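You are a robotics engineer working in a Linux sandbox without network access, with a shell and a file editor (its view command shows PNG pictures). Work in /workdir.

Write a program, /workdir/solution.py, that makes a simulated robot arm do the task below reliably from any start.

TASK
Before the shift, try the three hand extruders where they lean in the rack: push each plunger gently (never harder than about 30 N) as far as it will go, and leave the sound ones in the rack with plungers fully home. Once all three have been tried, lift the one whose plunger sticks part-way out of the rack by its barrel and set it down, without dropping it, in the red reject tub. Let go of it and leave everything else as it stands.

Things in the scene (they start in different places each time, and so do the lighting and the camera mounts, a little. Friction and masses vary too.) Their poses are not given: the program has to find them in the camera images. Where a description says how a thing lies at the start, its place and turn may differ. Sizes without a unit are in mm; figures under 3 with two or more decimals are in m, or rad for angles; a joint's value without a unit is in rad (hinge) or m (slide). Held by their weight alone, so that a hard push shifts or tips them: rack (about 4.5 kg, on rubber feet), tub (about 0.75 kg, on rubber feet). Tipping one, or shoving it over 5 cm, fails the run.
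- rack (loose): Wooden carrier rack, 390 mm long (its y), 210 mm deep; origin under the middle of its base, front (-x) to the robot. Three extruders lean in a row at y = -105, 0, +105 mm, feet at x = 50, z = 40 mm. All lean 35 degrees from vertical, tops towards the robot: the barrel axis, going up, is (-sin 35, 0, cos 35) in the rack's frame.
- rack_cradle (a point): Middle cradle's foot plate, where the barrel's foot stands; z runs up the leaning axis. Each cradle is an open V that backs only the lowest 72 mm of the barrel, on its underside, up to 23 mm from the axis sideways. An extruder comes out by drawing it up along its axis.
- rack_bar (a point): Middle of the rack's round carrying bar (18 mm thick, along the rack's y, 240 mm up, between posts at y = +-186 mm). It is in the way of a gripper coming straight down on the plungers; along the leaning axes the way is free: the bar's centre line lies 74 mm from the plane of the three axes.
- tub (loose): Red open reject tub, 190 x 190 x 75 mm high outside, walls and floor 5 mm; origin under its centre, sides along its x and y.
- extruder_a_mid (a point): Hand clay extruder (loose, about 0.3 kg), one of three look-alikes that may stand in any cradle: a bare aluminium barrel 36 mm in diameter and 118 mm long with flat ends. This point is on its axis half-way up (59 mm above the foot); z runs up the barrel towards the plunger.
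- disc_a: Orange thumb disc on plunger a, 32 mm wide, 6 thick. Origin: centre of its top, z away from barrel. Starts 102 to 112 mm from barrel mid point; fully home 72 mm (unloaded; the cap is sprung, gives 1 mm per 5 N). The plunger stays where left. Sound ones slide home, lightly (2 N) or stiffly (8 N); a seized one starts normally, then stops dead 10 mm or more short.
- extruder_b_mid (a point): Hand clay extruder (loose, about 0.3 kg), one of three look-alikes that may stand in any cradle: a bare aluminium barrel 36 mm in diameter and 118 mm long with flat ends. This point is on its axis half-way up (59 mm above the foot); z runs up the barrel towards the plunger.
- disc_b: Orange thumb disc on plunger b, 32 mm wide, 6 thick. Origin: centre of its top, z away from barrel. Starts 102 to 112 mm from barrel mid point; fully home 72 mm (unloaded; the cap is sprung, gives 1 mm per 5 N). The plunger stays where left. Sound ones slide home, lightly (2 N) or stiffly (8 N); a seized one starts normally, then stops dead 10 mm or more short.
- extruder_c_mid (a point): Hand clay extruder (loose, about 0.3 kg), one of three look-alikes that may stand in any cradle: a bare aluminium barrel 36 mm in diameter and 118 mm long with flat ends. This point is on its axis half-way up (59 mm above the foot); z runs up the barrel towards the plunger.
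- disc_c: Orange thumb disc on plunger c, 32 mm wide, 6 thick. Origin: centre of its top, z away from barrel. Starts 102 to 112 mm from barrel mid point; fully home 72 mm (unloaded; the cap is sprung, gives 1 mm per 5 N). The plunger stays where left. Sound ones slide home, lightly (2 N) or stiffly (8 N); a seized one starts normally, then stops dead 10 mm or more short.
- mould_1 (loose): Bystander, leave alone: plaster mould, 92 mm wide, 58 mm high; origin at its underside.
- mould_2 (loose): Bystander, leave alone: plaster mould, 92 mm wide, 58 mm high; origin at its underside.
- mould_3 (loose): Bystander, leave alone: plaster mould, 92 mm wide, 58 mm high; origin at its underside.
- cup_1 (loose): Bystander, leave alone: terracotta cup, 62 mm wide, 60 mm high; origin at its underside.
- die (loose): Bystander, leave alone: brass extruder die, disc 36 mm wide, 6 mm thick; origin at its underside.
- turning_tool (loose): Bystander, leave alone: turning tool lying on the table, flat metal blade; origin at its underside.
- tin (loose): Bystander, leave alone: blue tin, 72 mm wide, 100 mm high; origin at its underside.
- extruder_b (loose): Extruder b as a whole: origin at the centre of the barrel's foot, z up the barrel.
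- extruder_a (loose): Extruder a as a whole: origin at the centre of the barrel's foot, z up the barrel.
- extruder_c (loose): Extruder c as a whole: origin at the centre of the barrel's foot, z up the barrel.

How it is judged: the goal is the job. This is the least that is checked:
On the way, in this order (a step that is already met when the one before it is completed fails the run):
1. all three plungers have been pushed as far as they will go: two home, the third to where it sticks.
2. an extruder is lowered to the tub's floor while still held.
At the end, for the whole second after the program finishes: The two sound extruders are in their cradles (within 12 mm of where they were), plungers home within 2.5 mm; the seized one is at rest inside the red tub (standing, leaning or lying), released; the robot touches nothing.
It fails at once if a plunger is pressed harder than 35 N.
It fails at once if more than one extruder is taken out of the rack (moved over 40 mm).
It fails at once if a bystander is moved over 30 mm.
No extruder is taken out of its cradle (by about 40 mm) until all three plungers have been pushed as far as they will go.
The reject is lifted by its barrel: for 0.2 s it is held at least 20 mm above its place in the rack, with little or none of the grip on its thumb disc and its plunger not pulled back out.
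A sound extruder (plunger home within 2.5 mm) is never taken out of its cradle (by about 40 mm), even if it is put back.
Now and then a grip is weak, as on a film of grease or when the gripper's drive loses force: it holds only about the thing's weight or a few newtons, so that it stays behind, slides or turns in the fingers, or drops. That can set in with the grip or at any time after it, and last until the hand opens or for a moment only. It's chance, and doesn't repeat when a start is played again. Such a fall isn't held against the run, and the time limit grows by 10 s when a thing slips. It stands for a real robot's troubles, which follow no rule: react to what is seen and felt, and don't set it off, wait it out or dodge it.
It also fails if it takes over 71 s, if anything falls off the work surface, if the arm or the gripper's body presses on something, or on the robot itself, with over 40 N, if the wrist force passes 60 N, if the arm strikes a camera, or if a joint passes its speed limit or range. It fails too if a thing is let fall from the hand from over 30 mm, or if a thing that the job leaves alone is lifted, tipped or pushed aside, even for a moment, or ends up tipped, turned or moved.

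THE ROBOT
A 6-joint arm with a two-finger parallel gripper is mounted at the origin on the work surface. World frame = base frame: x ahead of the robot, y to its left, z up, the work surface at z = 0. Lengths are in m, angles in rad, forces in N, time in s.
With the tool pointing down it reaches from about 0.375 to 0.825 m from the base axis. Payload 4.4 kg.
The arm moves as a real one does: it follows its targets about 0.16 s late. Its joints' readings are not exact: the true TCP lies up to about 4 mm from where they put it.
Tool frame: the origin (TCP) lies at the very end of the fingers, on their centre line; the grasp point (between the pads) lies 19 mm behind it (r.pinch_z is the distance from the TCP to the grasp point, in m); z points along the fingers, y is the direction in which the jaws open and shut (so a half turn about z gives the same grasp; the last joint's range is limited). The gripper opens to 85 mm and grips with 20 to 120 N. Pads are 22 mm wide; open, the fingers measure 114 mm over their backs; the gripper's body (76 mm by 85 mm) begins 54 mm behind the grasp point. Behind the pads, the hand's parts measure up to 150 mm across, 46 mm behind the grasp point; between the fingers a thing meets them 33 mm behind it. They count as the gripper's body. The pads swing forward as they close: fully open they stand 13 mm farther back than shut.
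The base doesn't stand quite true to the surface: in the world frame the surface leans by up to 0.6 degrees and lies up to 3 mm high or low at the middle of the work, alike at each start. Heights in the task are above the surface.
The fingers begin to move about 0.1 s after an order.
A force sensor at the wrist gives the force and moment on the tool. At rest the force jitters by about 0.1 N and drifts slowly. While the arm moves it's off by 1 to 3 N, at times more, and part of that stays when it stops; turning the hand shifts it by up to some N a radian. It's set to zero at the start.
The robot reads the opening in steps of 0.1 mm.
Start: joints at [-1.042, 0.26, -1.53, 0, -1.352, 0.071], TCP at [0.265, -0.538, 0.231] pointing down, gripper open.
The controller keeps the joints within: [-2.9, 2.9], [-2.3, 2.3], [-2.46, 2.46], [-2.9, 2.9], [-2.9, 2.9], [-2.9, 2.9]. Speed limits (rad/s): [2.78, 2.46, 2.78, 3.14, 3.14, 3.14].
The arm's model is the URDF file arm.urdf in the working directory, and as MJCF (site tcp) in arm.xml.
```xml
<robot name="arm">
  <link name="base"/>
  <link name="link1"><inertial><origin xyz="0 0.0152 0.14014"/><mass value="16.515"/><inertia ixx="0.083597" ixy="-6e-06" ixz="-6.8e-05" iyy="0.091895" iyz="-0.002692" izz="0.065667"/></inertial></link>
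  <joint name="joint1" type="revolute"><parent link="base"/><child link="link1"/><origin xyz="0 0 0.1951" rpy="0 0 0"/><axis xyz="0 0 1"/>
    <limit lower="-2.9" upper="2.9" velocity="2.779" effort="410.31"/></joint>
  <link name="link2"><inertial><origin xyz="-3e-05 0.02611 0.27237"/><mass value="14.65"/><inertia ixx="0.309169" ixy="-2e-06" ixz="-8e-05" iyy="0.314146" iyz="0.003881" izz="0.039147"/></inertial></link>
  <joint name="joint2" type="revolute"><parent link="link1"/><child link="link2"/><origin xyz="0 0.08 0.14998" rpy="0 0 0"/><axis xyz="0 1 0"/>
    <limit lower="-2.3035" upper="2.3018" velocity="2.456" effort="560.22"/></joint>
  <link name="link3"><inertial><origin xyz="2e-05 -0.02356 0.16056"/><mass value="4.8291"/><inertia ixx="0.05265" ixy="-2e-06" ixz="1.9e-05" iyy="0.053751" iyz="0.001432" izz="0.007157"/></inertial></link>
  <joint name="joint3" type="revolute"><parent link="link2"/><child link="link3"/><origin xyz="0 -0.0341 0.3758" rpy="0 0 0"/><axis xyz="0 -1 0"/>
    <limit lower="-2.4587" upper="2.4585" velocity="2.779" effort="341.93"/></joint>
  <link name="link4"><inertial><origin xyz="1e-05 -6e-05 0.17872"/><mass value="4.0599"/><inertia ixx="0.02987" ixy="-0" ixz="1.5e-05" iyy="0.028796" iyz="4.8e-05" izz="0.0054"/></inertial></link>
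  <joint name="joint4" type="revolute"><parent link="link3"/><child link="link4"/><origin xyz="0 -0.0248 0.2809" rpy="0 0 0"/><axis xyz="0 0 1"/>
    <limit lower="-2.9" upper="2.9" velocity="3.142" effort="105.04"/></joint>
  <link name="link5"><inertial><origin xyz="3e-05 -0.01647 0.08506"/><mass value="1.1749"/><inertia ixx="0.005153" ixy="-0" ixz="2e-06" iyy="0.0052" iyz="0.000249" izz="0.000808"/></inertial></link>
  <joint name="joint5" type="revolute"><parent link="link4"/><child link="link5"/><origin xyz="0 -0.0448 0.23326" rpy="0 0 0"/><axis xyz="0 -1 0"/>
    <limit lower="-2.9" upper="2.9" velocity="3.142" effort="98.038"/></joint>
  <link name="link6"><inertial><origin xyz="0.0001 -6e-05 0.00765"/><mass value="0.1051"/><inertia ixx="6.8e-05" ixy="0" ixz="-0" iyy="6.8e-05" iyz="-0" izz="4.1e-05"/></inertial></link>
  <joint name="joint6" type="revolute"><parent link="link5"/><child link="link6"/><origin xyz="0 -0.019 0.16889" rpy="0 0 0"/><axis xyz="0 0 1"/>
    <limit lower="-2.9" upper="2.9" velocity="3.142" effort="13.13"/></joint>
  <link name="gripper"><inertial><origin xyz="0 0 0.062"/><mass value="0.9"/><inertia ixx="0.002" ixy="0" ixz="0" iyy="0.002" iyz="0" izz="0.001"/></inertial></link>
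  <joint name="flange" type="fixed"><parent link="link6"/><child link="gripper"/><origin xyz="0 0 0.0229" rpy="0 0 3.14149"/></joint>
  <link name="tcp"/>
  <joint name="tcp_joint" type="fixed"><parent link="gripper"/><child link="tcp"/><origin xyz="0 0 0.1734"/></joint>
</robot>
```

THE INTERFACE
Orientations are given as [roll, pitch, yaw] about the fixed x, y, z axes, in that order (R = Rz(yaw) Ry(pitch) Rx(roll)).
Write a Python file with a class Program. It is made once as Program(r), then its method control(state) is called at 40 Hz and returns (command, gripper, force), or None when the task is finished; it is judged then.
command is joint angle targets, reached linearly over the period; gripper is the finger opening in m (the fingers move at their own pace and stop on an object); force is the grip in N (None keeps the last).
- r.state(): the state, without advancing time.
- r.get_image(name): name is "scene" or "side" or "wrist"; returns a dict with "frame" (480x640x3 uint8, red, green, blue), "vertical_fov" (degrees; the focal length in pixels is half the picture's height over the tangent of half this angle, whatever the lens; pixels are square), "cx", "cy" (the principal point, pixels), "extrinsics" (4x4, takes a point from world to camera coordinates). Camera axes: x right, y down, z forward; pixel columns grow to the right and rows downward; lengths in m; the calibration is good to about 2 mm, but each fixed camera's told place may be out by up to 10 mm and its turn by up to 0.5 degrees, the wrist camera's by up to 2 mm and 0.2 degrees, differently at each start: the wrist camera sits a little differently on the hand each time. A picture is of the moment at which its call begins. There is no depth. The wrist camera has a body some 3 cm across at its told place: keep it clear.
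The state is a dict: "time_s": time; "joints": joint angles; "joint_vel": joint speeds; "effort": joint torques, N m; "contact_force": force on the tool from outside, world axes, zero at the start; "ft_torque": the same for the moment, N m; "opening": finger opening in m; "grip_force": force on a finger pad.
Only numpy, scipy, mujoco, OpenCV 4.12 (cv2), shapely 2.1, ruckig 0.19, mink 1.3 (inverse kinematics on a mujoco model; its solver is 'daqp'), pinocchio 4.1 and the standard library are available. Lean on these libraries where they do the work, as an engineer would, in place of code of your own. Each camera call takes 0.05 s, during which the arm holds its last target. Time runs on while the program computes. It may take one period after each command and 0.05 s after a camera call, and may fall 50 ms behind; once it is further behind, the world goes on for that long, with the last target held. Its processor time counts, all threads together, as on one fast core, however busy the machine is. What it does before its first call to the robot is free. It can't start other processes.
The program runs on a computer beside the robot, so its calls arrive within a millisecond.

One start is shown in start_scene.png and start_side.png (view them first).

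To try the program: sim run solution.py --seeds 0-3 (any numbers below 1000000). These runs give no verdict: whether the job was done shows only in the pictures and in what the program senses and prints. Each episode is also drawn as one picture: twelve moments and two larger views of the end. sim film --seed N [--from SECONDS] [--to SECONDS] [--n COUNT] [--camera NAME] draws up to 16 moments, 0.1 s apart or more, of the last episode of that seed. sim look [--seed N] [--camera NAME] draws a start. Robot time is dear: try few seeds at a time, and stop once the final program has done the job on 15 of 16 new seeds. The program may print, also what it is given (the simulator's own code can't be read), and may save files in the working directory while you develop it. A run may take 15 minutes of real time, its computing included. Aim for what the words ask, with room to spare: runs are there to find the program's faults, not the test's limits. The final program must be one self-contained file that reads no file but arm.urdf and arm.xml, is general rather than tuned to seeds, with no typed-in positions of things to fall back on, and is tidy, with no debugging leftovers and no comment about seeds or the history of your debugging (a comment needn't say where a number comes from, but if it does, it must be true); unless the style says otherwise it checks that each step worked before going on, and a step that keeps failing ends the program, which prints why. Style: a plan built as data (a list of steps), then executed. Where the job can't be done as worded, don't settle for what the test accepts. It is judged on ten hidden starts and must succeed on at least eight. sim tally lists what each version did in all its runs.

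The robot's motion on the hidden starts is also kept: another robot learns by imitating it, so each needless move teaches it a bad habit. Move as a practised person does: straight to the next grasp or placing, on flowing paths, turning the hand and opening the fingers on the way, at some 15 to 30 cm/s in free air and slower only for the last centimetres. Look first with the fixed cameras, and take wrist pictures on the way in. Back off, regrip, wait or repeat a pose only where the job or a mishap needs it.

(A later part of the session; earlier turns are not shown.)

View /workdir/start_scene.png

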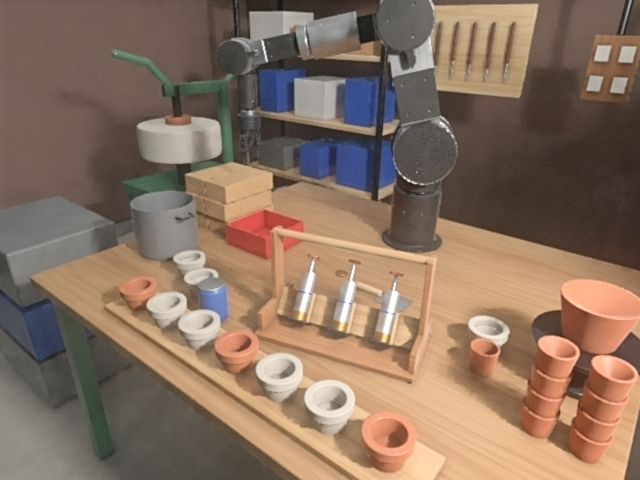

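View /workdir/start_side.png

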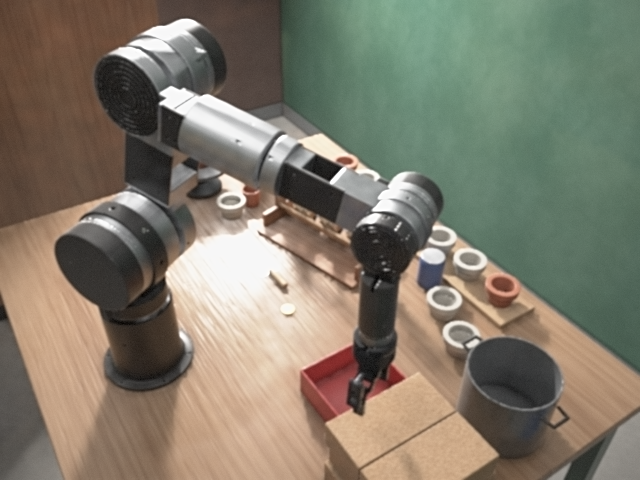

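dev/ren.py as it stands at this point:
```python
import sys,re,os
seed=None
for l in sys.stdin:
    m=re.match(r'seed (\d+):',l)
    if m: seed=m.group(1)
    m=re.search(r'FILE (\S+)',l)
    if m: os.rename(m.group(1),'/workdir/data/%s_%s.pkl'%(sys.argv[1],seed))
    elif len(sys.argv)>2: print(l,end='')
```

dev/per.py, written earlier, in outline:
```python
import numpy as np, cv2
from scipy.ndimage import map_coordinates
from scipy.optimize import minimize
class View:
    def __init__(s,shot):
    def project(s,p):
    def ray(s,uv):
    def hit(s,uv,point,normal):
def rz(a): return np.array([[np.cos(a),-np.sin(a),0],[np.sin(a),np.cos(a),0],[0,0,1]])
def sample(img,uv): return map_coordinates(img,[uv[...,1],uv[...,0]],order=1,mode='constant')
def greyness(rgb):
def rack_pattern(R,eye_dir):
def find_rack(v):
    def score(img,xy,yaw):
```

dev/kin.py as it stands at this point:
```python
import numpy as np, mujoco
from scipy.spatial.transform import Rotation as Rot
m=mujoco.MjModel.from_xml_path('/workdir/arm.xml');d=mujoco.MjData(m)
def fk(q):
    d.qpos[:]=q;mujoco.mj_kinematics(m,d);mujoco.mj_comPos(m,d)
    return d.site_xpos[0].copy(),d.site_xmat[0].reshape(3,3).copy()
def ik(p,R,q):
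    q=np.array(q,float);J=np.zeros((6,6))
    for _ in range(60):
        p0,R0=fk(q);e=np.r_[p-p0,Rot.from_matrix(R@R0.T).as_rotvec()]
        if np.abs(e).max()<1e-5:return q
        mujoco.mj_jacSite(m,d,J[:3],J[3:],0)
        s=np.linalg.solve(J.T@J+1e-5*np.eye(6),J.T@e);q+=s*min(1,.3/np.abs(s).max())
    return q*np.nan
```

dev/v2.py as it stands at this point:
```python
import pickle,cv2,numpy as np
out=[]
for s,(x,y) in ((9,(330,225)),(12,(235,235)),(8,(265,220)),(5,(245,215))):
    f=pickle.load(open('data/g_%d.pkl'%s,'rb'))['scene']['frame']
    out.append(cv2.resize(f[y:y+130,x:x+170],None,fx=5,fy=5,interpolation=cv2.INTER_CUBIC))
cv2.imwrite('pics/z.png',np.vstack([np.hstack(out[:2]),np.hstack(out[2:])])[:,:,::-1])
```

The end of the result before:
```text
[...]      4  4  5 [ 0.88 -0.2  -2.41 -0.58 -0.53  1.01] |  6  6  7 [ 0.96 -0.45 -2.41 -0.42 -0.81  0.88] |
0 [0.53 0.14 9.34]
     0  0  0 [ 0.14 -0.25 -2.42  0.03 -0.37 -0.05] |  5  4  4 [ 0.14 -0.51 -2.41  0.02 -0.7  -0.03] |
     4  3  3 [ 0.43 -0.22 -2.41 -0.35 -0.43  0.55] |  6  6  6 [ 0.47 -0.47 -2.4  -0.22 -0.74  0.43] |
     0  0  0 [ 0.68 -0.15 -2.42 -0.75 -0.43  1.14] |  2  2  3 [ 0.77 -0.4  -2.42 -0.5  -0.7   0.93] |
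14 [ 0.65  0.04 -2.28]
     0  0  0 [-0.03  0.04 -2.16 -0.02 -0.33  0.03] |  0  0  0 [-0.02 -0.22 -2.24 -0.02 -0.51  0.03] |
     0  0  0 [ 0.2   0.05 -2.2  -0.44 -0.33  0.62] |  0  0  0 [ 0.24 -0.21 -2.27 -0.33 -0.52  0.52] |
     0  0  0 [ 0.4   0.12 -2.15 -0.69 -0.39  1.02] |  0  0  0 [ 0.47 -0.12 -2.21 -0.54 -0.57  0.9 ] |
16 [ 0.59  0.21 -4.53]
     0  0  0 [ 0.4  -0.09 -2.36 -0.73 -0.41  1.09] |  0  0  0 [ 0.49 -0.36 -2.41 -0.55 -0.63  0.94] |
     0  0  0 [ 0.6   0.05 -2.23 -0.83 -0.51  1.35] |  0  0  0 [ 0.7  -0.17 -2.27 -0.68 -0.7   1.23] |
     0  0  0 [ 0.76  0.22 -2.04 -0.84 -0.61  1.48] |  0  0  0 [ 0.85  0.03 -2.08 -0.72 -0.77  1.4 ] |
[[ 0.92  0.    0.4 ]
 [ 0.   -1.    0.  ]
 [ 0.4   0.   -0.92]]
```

```bash
cd /workdir; cat > dev/mk.py <<'E'
per=open('dev/per.py').read(); kin=open('dev/kin.py').read()
open('dev/probe.py','w').write(per+kin+'''
import pickle,os
def ori(a,dl):
    return rz(a)@np.c_[BACK_R,[0,-1,0],-UP_R]@Rot.from_euler('Y',-dl).as_matrix()
class Program:
    def __init__(s,r):
        s.r=r; s.log=[]; s.pics=[]; s.g=s.run(); 
    def control(s,st):
        s.st=st; c=next(s.g,None); s.log.append((st,c))
        if c is None:
            f='/workdir/data/tmp_%d.pkl'%os.getpid(); pickle.dump(dict(log=s.log,pics=s.pics,rack=s.rack),open(f,'wb')); print('FILE',f)
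        return c
    def snap(s,n='wrist'):
        st=s.r.state(); s.pics.append((n,s.r.get_image(n),st))
    def run(s):
        _,x,y,a=find_rack(View(s.r.get_image('scene'))); s.rack=(x,y,a)
        q=np.array(s.st['joints'])
        for k,T,ph in((0,3,(.6,.7,.8,.9)),(1,1.2,(.5,)),(2,1.2,(.5,))):
            p=rz(a)@(FEET[k]+.215*UP_R)+[x,y,0]
            for dl in range(0,30,2):
                q1=ik(p,ori(a,np.radians(dl)),[0,-.2,-2.2,0,-.7,0])
                if abs(q1[2])<2.42:break
            n=int(T*40)
            for i in range(1,n+1):
                u=i/n; yield q+(q1-q)*u**3*(10-15*u+6*u*u),0.,20
                if i in [int(n*z) for z in ph]: s.snap()
            q=q1
            for i in range(16): yield q,0.,20
            s.snap(); s.snap('side'); s.snap('scene')
''')
E
python dev/mk.py; sim run dev/probe.py --seeds 13,8,14 | python dev/ren.py p 1
cat > dev/v3.py <<'E'
import pickle,cv2,numpy as np
rows=[]
for s in(13,8,14):
    D=pickle.load(open('data/p_%d.pkl'%s,'rb'))
    w=[p[1]['frame'] for p in D['pics'] if p[0]=='wrist']
    rows.append(np.hstack([w[i] for i in(0,2,4,5)]))
cv2.imwrite('pics/z.png',cv2.resize(np.vstack(rows),None,fx=.75,fy=.75,interpolation=cv2.INTER_AREA)[:,:,::-1])
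E
python dev/v3.py
```

View /workdir/pics/z.png

```text
seed 13: ran (8.87 s, 0.17 s of it while the program computed)
  peaks (forces smoothed over 0.04 s; joint_speed as a share of its limit): {'wrist_N': 1.02, 'joint_speed': 0.26}
  printed:
seed 8: ran (8.88 s, 0.18 s of it while the program computed)
  peaks (forces smoothed over 0.04 s; joint_speed as a share of its limit): {'wrist_N': 1.11, 'joint_speed': 0.26}
  printed:
seed 14: ran (8.87 s, 0.17 s of it while the program computed)
  peaks (forces smoothed over 0.04 s; joint_speed as a share of its limit): {'wrist_N': 1.1, 'joint_speed': 0.23}
  printed:
seed 8 drawn, picture: /workdir/pics/film_29_8.png
seed 13 drawn, picture: /workdir/pics/film_29_13.png
seed 14 drawn, picture: /workdir/pics/film_29_14.png
3 run
```

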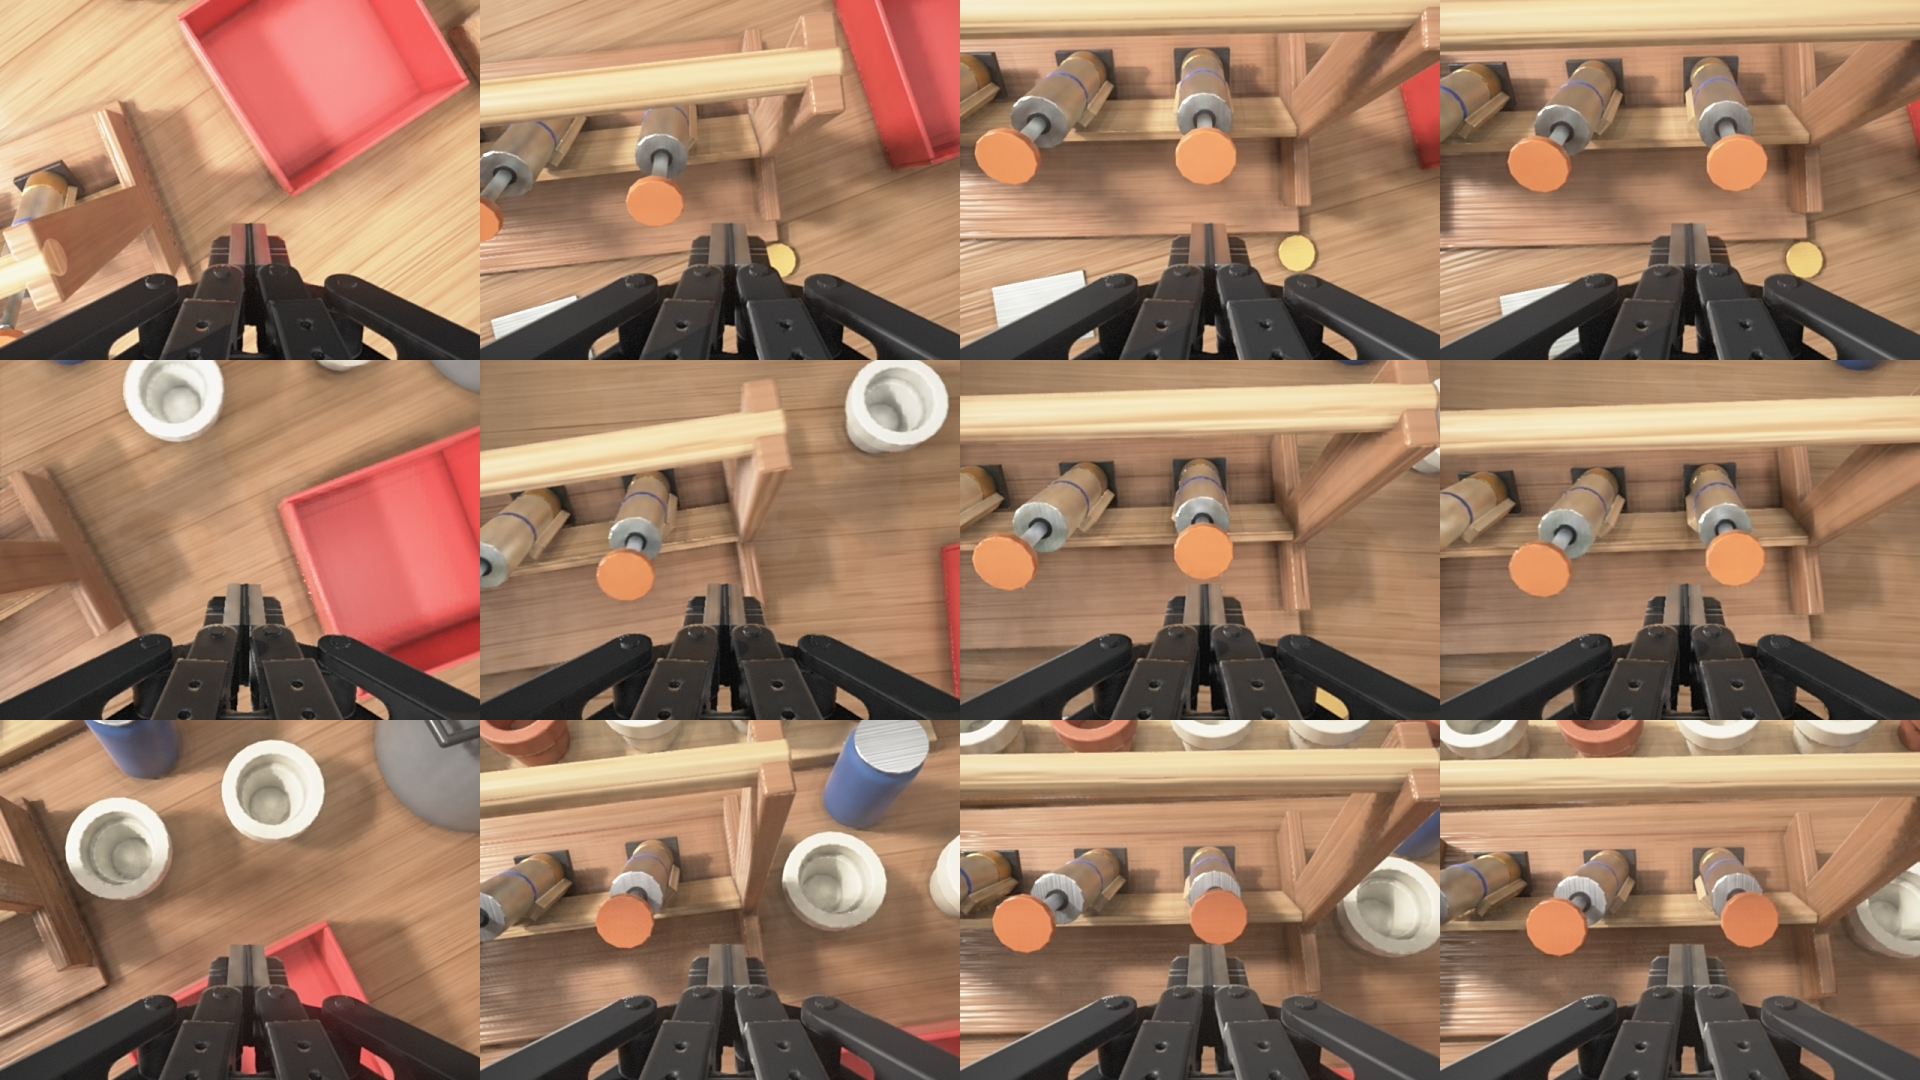

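```bash
cd /workdir; cat > dev/t3.py <<'E'
import sys,pickle; sys.path.insert(0,'dev')
from per import *; from kin import *
np.set_printoptions(precision=4,suppress=True,linewidth=200)
D=pickle.load(open('data/p_13.pkl','rb'))
L=D['log'][:-1]
t=np.array([l[0]['time_s'] for l in L]);q=np.array([l[0]['joints'] for l in L]);c=np.array([l[1][0] for l in L]);v=np.array([l[0]['joint_vel'] for l in L]);F=np.array([l[0]['contact_force'] for l in L])
for i in list(range(60,110))+list(range(118,138)): print('%.3f'%t[i],'%.4f %.4f %.3f'%(c[i,0],q[i,0],v[i,0]),F[i],'%.4f'%L[i][0]['opening'])
print([round(l[0]['opening'],4) for l in L[:40]])
print(q[135]-c[135])
rows=[]
for s in(13,8,14):
    D=pickle.load(open('data/p_%d.pkl'%s,'rb'))
    w=[p[1]['frame'] for p in D['pics'] if p[0]=='wrist'][4]
    f=cv2.GaussianBlur(w,(0,0),1).astype(float)+2
    a=(f[...,0]-f[...,2])/f[...,0]; b=(f[...,0]-f[...,1])/f[...,0]
    rows.append(np.hstack([w[...,::-1]]+[cv2.applyColorMap(np.uint8(np.clip(z,0,1)*255),cv2.COLORMAP_JET) for z in(a/.8,b/.6)]))
cv2.imwrite('pics/z.png',np.vstack(rows))
E
python dev/t3.py
```

View /workdir/pics/z.png

```text
1.717 -0.4476 -0.5733 0.703 [ 1.1177 -0.4234  1.2884] 0.0000
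1.742 -0.4296 -0.5557 0.707 [ 1.0611 -0.1951  1.1306] 0.0000
1.767 -0.4117 -0.5379 0.711 [ 0.39   -0.2292  1.2243] 0.0000
1.792 -0.3938 -0.5201 0.713 [-0.3661 -1.3488 -0.1003] 0.0000
1.817 -0.3760 -0.5022 0.716 [-1.6573 -0.3208  1.4577] 0.0000
1.842 -0.3583 -0.4843 0.717 [-1.8599 -0.396   2.0678] 0.0000
1.867 -0.3407 -0.4664 0.718 [-0.9824 -1.1772  0.7828] 0.0000
1.892 -0.3233 -0.4484 0.716 [-0.8717 -1.9645  0.9635] 0.0000
1.917 -0.3060 -0.4305 0.716 [-1.4344 -1.4173 -0.039 ] 0.0000
1.942 -0.2889 -0.4126 0.715 [-1.3205 -2.325  -0.1615] 0.0000
1.967 -0.2720 -0.3948 0.711 [ 0.2506 -2.3423 -0.4655] 0.0000
1.992 -0.2553 -0.3771 0.709 [ 1.5426 -2.9094 -1.6239] 0.0000
2.017 -0.2388 -0.3594 0.704 [ 1.8553 -1.939  -1.4552] 0.0000
2.092 -0.2226 -0.3083 0.621 [ 1.6854 -0.408   0.3704] 0.0000
2.117 -0.2066 -0.2937 0.553 [ 0.5274  0.1855 -0.4973] 0.0000
2.142 -0.1909 -0.2805 0.506 [ 1.1687 -0.3978 -0.9604] 0.0000
2.167 -0.1755 -0.2681 0.484 [-0.3206 -0.3282 -0.3728] 0.0000
2.192 -0.1605 -0.2561 0.484 [-1.218  -0.3466 -0.4559] 0.0000
2.217 -0.1457 -0.2438 0.497 [-0.2418 -1.7628  0.1477] 0.0000
2.242 -0.1313 -0.2312 0.517 [ 0.6782 -2.0779  0.1251] 0.0000
2.267 -0.1173 -0.2180 0.538 [ 0.5655 -2.9178 -0.0021] 0.0000
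2.292 -0.1036 -0.2043 0.555 [ 0.0251 -1.8067  0.6637] 0.0000
2.317 -0.0903 -0.1902 0.569 [-0.2008 -0.7133 -0.339 ] 0.0000
2.342 -0.0774 -0.1759 0.577 [ 0.2655 -1.3748 -0.9429] 0.0000
2.367 -0.0649 -0.1615 0.578 [-0.1988 -0.5352 -1.2072] 0.0000
2.442 -0.0528 -0.1196 0.506 [-0.7454 -0.4715 -0.5997] 0.0000
2.467 -0.0411 -0.1077 0.449 [-0.588  -0.3147 -0.8282] 0.0000
2.492 -0.0299 -0.0971 0.406 [0.007  0.5309 0.2407] 0.0000
2.517 -0.0191 -0.0872 0.382 [-1.1888 -0.3703 -0.2217] 0.0000
2.542 -0.0087 -0.0778 0.375 [-0.9709 -0.1732  0.0528] 0.0000
2.567 0.0012 -0.0684 0.379 [-0.4471  0.3217 -0.4457] 0.0000
2.592 0.0106 -0.0588 0.386 [-0.0759 -1.1486  0.8164] 0.0000
2.617 0.0196 -0.0491 0.395 [ 0.5066 -0.2981  0.0456] 0.0000
2.642 0.0281 -0.0392 0.401 [-0.1123 -0.9192 -0.2541] 0.0000
2.667 0.0362 -0.0291 0.402 [-0.3596 -0.76   -0.9415] 0.0000
2.692 0.0438 -0.0191 0.400 [ 1.109  -1.144   0.3112] 0.0000
2.717 0.0509 -0.0091 0.393 [ 1.2657 -1.028  -1.1869] 0.0000
2.792 0.0576 0.0185 0.325 [-0.2635  0.6187  0.005 ] 0.0000
2.817 0.0639 0.0261 0.282 [-0.9332  0.1713 -0.6528] 0.0000
2.842 0.0696 0.0327 0.247 [-0.4953 -0.211  -0.2242] 0.0000
2.867 0.0750 0.0386 0.223 [ 0.1817 -0.0394 -0.6284] 0.0000
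2.892 0.0799 0.0440 0.209 [-0.5931  0.0581  0.597 ] 0.0000
2.917 0.0843 0.0491 0.202 [-0.778  -0.9809 -0.1458] 0.0000
2.942 0.0884 0.0541 0.199 [ 0.2219 -0.778   0.1564] 0.0000
2.967 0.0920 0.0590 0.196 [ 0.2305 -0.3448  0.0807] 0.0000
2.992 0.0953 0.0639 0.194 [-0.351  -1.2409 -0.6254] 0.0000
3.017 0.0982 0.0688 0.191 [-0.7348 -0.5772 -0.0553] 0.0000
3.042 0.1007 0.0735 0.185 [-0.5209 -0.5709 -0.2423] 0.0000
3.067 0.1028 0.0780 0.176 [-0.0066 -1.0253 -0.7776] 0.0000
3.142 0.1047 0.0897 0.131 [-1.5304 -0.5859  0.4864] 0.0000
3.367 0.1105 0.1059 0.038 [-0.2637 -0.5057 -0.7541] 0.0000
3.392 0.1105 0.1068 0.032 [-0.1961 -0.768  -0.5709] 0.0000
3.417 0.1105 0.1075 0.027 [-0.3889 -0.8492 -0.8661] 0.0000
3.442 0.1105 0.1081 0.022 [-0.1452 -0.9526 -0.4491] 0.0000
3.467 0.1105 0.1086 0.017 [-0.1027 -0.5423 -0.2184] 0.0000
3.492 0.1105 0.1090 0.012 [-0.286  -0.4661 -0.2084] 0.0000
3.517 0.1105 0.1092 0.009 [-0.3012 -0.7013 -0.421 ] 0.0000
3.542 0.1105 0.1094 0.006 [-0.0131 -0.8391 -0.1197] 0.0000
3.567 0.1105 0.1095 0.005 [-0.0972 -0.742  -0.3341] 0.0000
3.592 0.1105 0.1096 0.004 [ 0.0905 -0.6129 -0.2302] 0.0000
3.617 0.1105 0.1097 0.002 [-0.1064 -0.8794 -0.1984] 0.0000
3.642 0.1105 0.1098 0.002 [-0.1718 -1.0399 -0.4581] 0.0000
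3.667 0.1105 0.1098 0.002 [ 0.1162 -0.603  -0.267 ] 0.0000
3.692 0.1105 0.1098 0.002 [-0.1445 -0.814  -0.3667] 0.0000
3.717 0.1105 0.1099 0.001 [-0.262  -0.6623 -0.4132] 0.0000
3.742 0.1105 0.1099 0.001 [-0.0575 -0.6984 -0.1535] 0.0000
3.767 0.1105 0.1099 0.002 [-0.0957 -0.5996 -0.1457] 0.0000
3.792 0.1105 0.1100 0.002 [-0.0669 -0.7488 -0.1779] 0.0000
3.817 0.1106 0.1101 0.002 [-0.1669 -0.8246 -0.0357] 0.0000
3.992 0.1108 0.1104 0.001 [-0.0184 -1.0139 -0.3242] 0.0000
[0.0854, 0.0854, 0.0854, 0.0854, 0.0854, 0.083, 0.0799, 0.0766, 0.0732, 0.0698, 0.0663, 0.0627, 0.0591, 0.0554, 0.0516, 0.0478, 0.044, 0.0401, 0.0361, 0.0322, 0.0283, 0.0243, 0.0202, 0.0162, 0.0122, 0.0085, 0.0047, 0.0012, 0.0002, 0.0, 0.0, 0.0, 0.0, 0.0, 0.0, 0.0, 0.0, 0.0, 0.0, 0.0]
[-0.0005  0.0011  0.0003 -0.     -0.     -0.    ]
```

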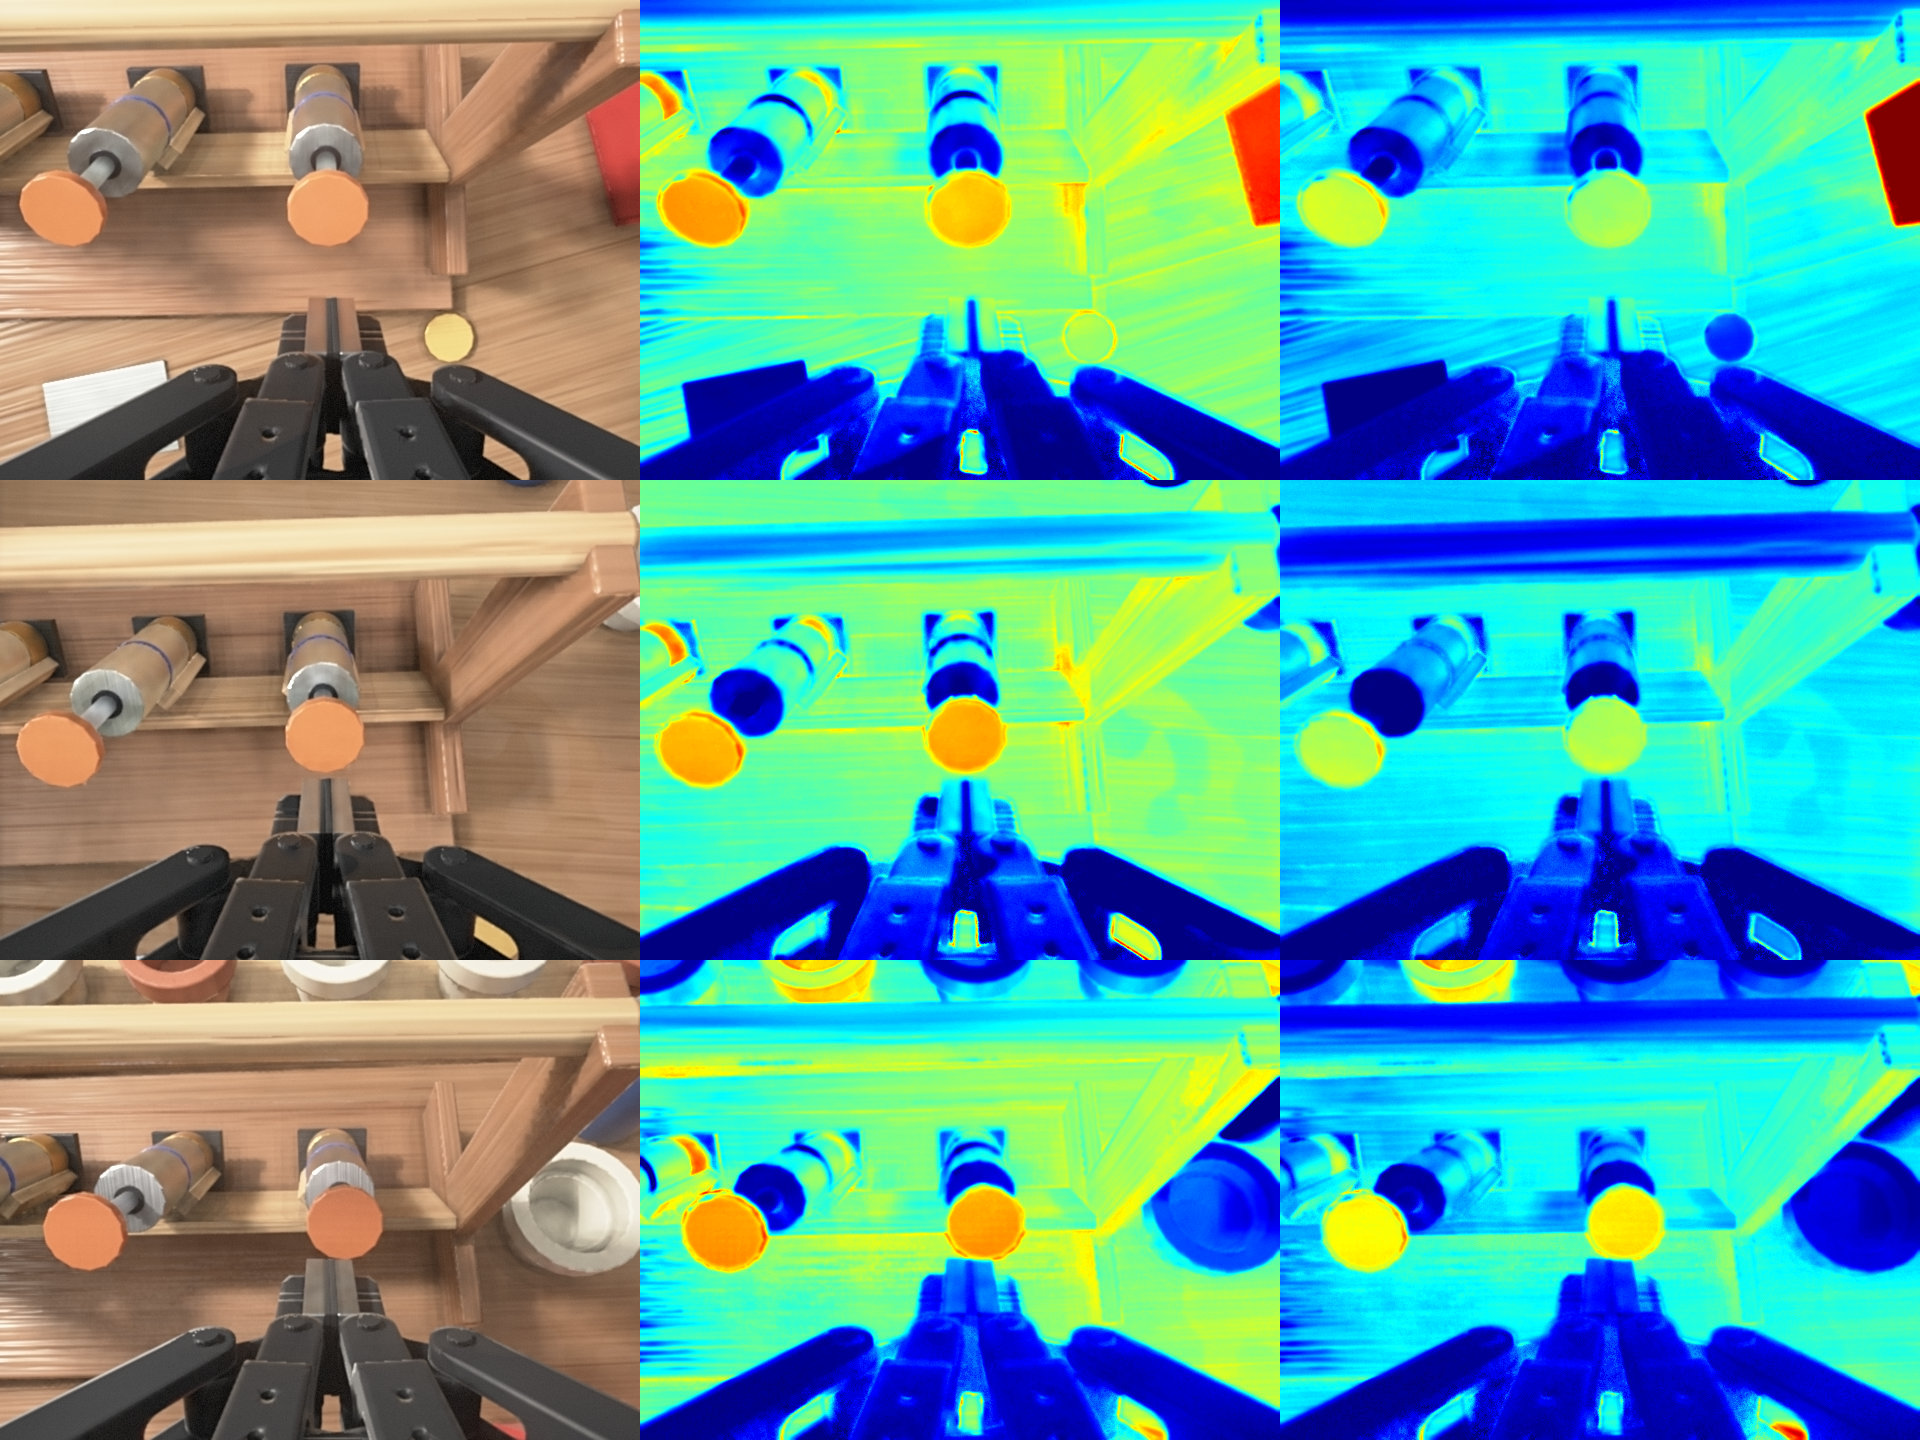

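```bash
cd /workdir; cat >> dev/per.py <<'E'
from scipy.optimize import least_squares
DISC_R=.0158; DISC_T=.006
def orangeness(rgb):
    f=cv2.GaussianBlur(rgb,(0,0),.8).astype(np.float32)
    return (f[...,0]-f[...,1])/(f[...,0]+80)
def find_disc(v,guess,up,reach,dbg=None):
    O=orangeness(v.rgb)
    a=np.cross(up,v.R[0]);a/=np.linalg.norm(a);B=np.array([a,np.cross(up,a)])
    n=int(reach*1000)+24; g=np.arange(-n,n+1)*.001
    uv=v.project(guess+np.stack(np.meshgrid(g,g),-1)@B).astype(np.float32)
    flat=cv2.remap(O,uv,None,cv2.INTER_LINEAR,borderMode=cv2.BORDER_REPLICATE)
    rr=np.hypot(*np.mgrid[-24:25,-24:25]); ins=(rr<13.5)*1.;out=((rr>18)&(rr<24))*1.
    mean=cv2.filter2D(flat,-1,ins/ins.sum())
    spread=np.sqrt(np.maximum(cv2.filter2D(flat**2,-1,ins/ins.sum())-mean**2,0))
    sc=(mean-cv2.filter2D(flat,-1,out/out.sum())-spread)[24:-24,24:-24]
    j,i=np.unravel_index(sc.argmax(),sc.shape)
    c=guess+np.array([g[i+24],g[j+24]])@B
    th=np.linspace(0,2*np.pi,56,endpoint=False); E=np.c_[np.cos(th),np.sin(th)]@B
    def outline(c):
        low=v.hit(v.project(c-DISC_T*up),c,up)-c; h=(v.eye-c)@up
        return np.maximum(DISC_R,E@low+DISC_R*h/(h+DISC_T))
    for span in(.005,.002):
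        off=np.arange(-span,span+1e-6,.0002)
        rad=outline(c)[:,None]+off
        px=v.project(c+E[:,None]*rad[...,None])
        drop=-gaussian_filter1d(sample(O,px),1.5,axis=1,order=1,mode='nearest')
        k=drop.argmax(1); idx=np.arange(len(k)); edge=px[idx,k]
        ok=(drop[idx,k]>.3*np.median(drop[idx,k]))&(k>0)&(k<len(off)-1)&(np.abs(edge-[320,240])<[316,236]).all(1)
        if ok.sum()<20: return None
        def res(x): return (np.linalg.norm(v.hit(edge,x,up)-x,axis=1)-outline(x))[ok]*1000
        fit=least_squares(res,c,loss='cauchy',f_scale=.3,x_scale=.001,max_nfev=12); c=fit.x
    if dbg is not None:
        for e in edge[ok]: cv2.circle(dbg,tuple(int(z+.5) for z in e),1,(0,255,0),-1)
    return c,sc.max(),(np.abs(fit.fun)<.6).sum()/len(th)
from scipy.ndimage import gaussian_filter1d
E
cat > dev/t4.py <<'E'
import sys,pickle,time; sys.path.insert(0,'dev')
from per import *; from kin import *
np.set_printoptions(precision=1,suppress=True,linewidth=200)
for s in(13,8,14):
    D=pickle.load(open('data/p_%d.pkl'%s,'rb'));x,y,a=D['rack'];R=rz(a);up=R@UP_R;print(s,x,y,a)
    W=[p for p in D['pics'] if p[0]=='wrist']
    for k in range(3):
      for i,p in enumerate(W):
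        v=View(p[1]);g=R@(FEET[k]+.166*UP_R)+[x,y,0];u=v.project(g)
        if not(30<u[0]<610 and 30<u[1]<300):continue
        t=time.time();r=find_disc(v,g,up,.04)
        if r: print(k,i,u,np.array([BACK_R,[0,1,0],UP_R])@R.T@(r[0]-g)*1000,'%.3f %.2f  %.0fms'%(r[1],r[2],1000*(time.time()-t)))
E
python dev/t4.py
```

```text
13 0.4889320456854733 0.03726994117783619 -0.27410437223037865
0 2 [235.9 298.7] [10.3 -0.1 -4.4] 0.110 0.71  24ms
0 3 [301.4 257.6] [11.9 -0.4 -2.3] 0.114 0.77  20ms
0 4 [326.8 241.6] [13.3 -0.1  0.4] 0.093 0.93  18ms
0 5 [394.3 250.6] [13.1  0.4 -0.3] 0.111 0.93  15ms
0 6 [590.2 249. ] [13.8  1.8  0.9] 0.089 0.77  13ms
1 3 [ 40.  264.1] [ 8.1  1.3 -9. ] 0.127 0.66  18ms
1 4 [ 59.5 241.8] [10.3 -0.7 -4.9] 0.127 0.82  18ms
1 5 [129.4 252.3] [10.2 -0.2 -5.2] 0.141 0.88  17ms
1 6 [325.9 249.4] [12.6 -0.2 -1. ] 0.121 0.80  13ms
1 7 [386.2 265.1] [12.7  0.5 -1.1] 0.118 0.86  13ms
1 8 [586.9 268.4] [12.1  1.8 -1.6] 0.130 0.88  16ms
2 6 [ 61.4 249.8] [10.2 -2.7 -2.7] 0.128 0.71  16ms
2 7 [122.  268.5] [10.5 -2.  -2.6] 0.132 0.95  16ms
2 8 [326.2 268.6] [11.2 -0.2 -0. ] 0.120 0.89  17ms
8 0.5214358590886095 0.10324667339643223 0.05047785098921096
0 2 [196.4 288. ] [-0.6  1.4  0.6] 0.132 0.88  13ms
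0 3 [290.4 264.7] [0.2 1.3 2.1] 0.127 0.89  13ms
0 4 [326.7 256.5] [0.3 1.1 2.4] 0.125 0.86  13ms
0 5 [397.7 266. ] [0.6 2.1 2.6] 0.118 0.84  13ms
0 6 [588.9 258. ] [1.3 3.4 3.9] 0.105 0.86  12ms
1 3 [ 31.3 273.5] [-6.3  3.2  2.7] 0.098 0.59  16ms
1 4 [ 63.7 256.8] [-4.7  1.5  5. ] 0.117 0.86  13ms
1 5 [138.3 266.8] [-4.   1.4  6.1] 0.130 0.89  14ms
1 6 [326.7 258.3] [-4.9  0.1  3.1] 0.132 0.57  15ms
1 7 [386.  252.6] [-2.9  1.3  7.2] 0.119 0.82  18ms
1 8 [586.1 262.3] [-2.   1.9  8.8] 0.093 0.86  18ms
2 6 [ 64.4 258.6] [-6.8  0.4  6.7] 0.120 0.68  19ms
2 7 [118.7 254.8] [-6.5  1.2  6.7] 0.130 0.86  20ms
2 8 [324.2 262.6] [-5.4  0.6  8.5] 0.102 0.59  17ms
14 0.6494222905784836 0.04245719058625168 -0.039837364664142436
0 2 [172.9 280.2] [ 0.7 -7.1 -5.1] 0.160 0.86  14ms
0 3 [284.9 273.8] [ 1.5 -7.5 -3.7] 0.177 0.82  15ms
0 4 [326.6 272.4] [ 1.9 -7.7 -3.7] 0.175 0.88  17ms
0 5 [396.5 276.5] [ 2.7 -6.9 -1.7] 0.157 0.91  14ms
0 6 [587.1 275.6] [ 2.1 -7.6 -4.4] 0.129 0.79  13ms
1 4 [ 66.6 272.6] [ 0.5 -7.6  3.4] 0.167 0.88  14ms
1 5 [137.1 277.2] [ 0.7 -7.9  4. ] 0.157 0.82  14ms
1 6 [327.8 275.7] [ 0.6 -7.9  2.6] 0.157 0.48  17ms
1 7 [394.4 257.8] [ 2.2 -6.7  6.4] 0.146 0.93  14ms
1 8 [585.8 270.4] [ 1.7 -6.9  3.7] 0.124 0.68  14ms
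2 6 [ 68.6 275.9] [-1.  -8.1 -3.1] 0.163 0.80  17ms
2 7 [127.  258.2] [-0.8 -7.9 -3. ] 0.163 0.71  14ms
2 8 [325.1 270.6] [ 0.2 -7.6 -2. ] 0.167 0.80  13ms
```

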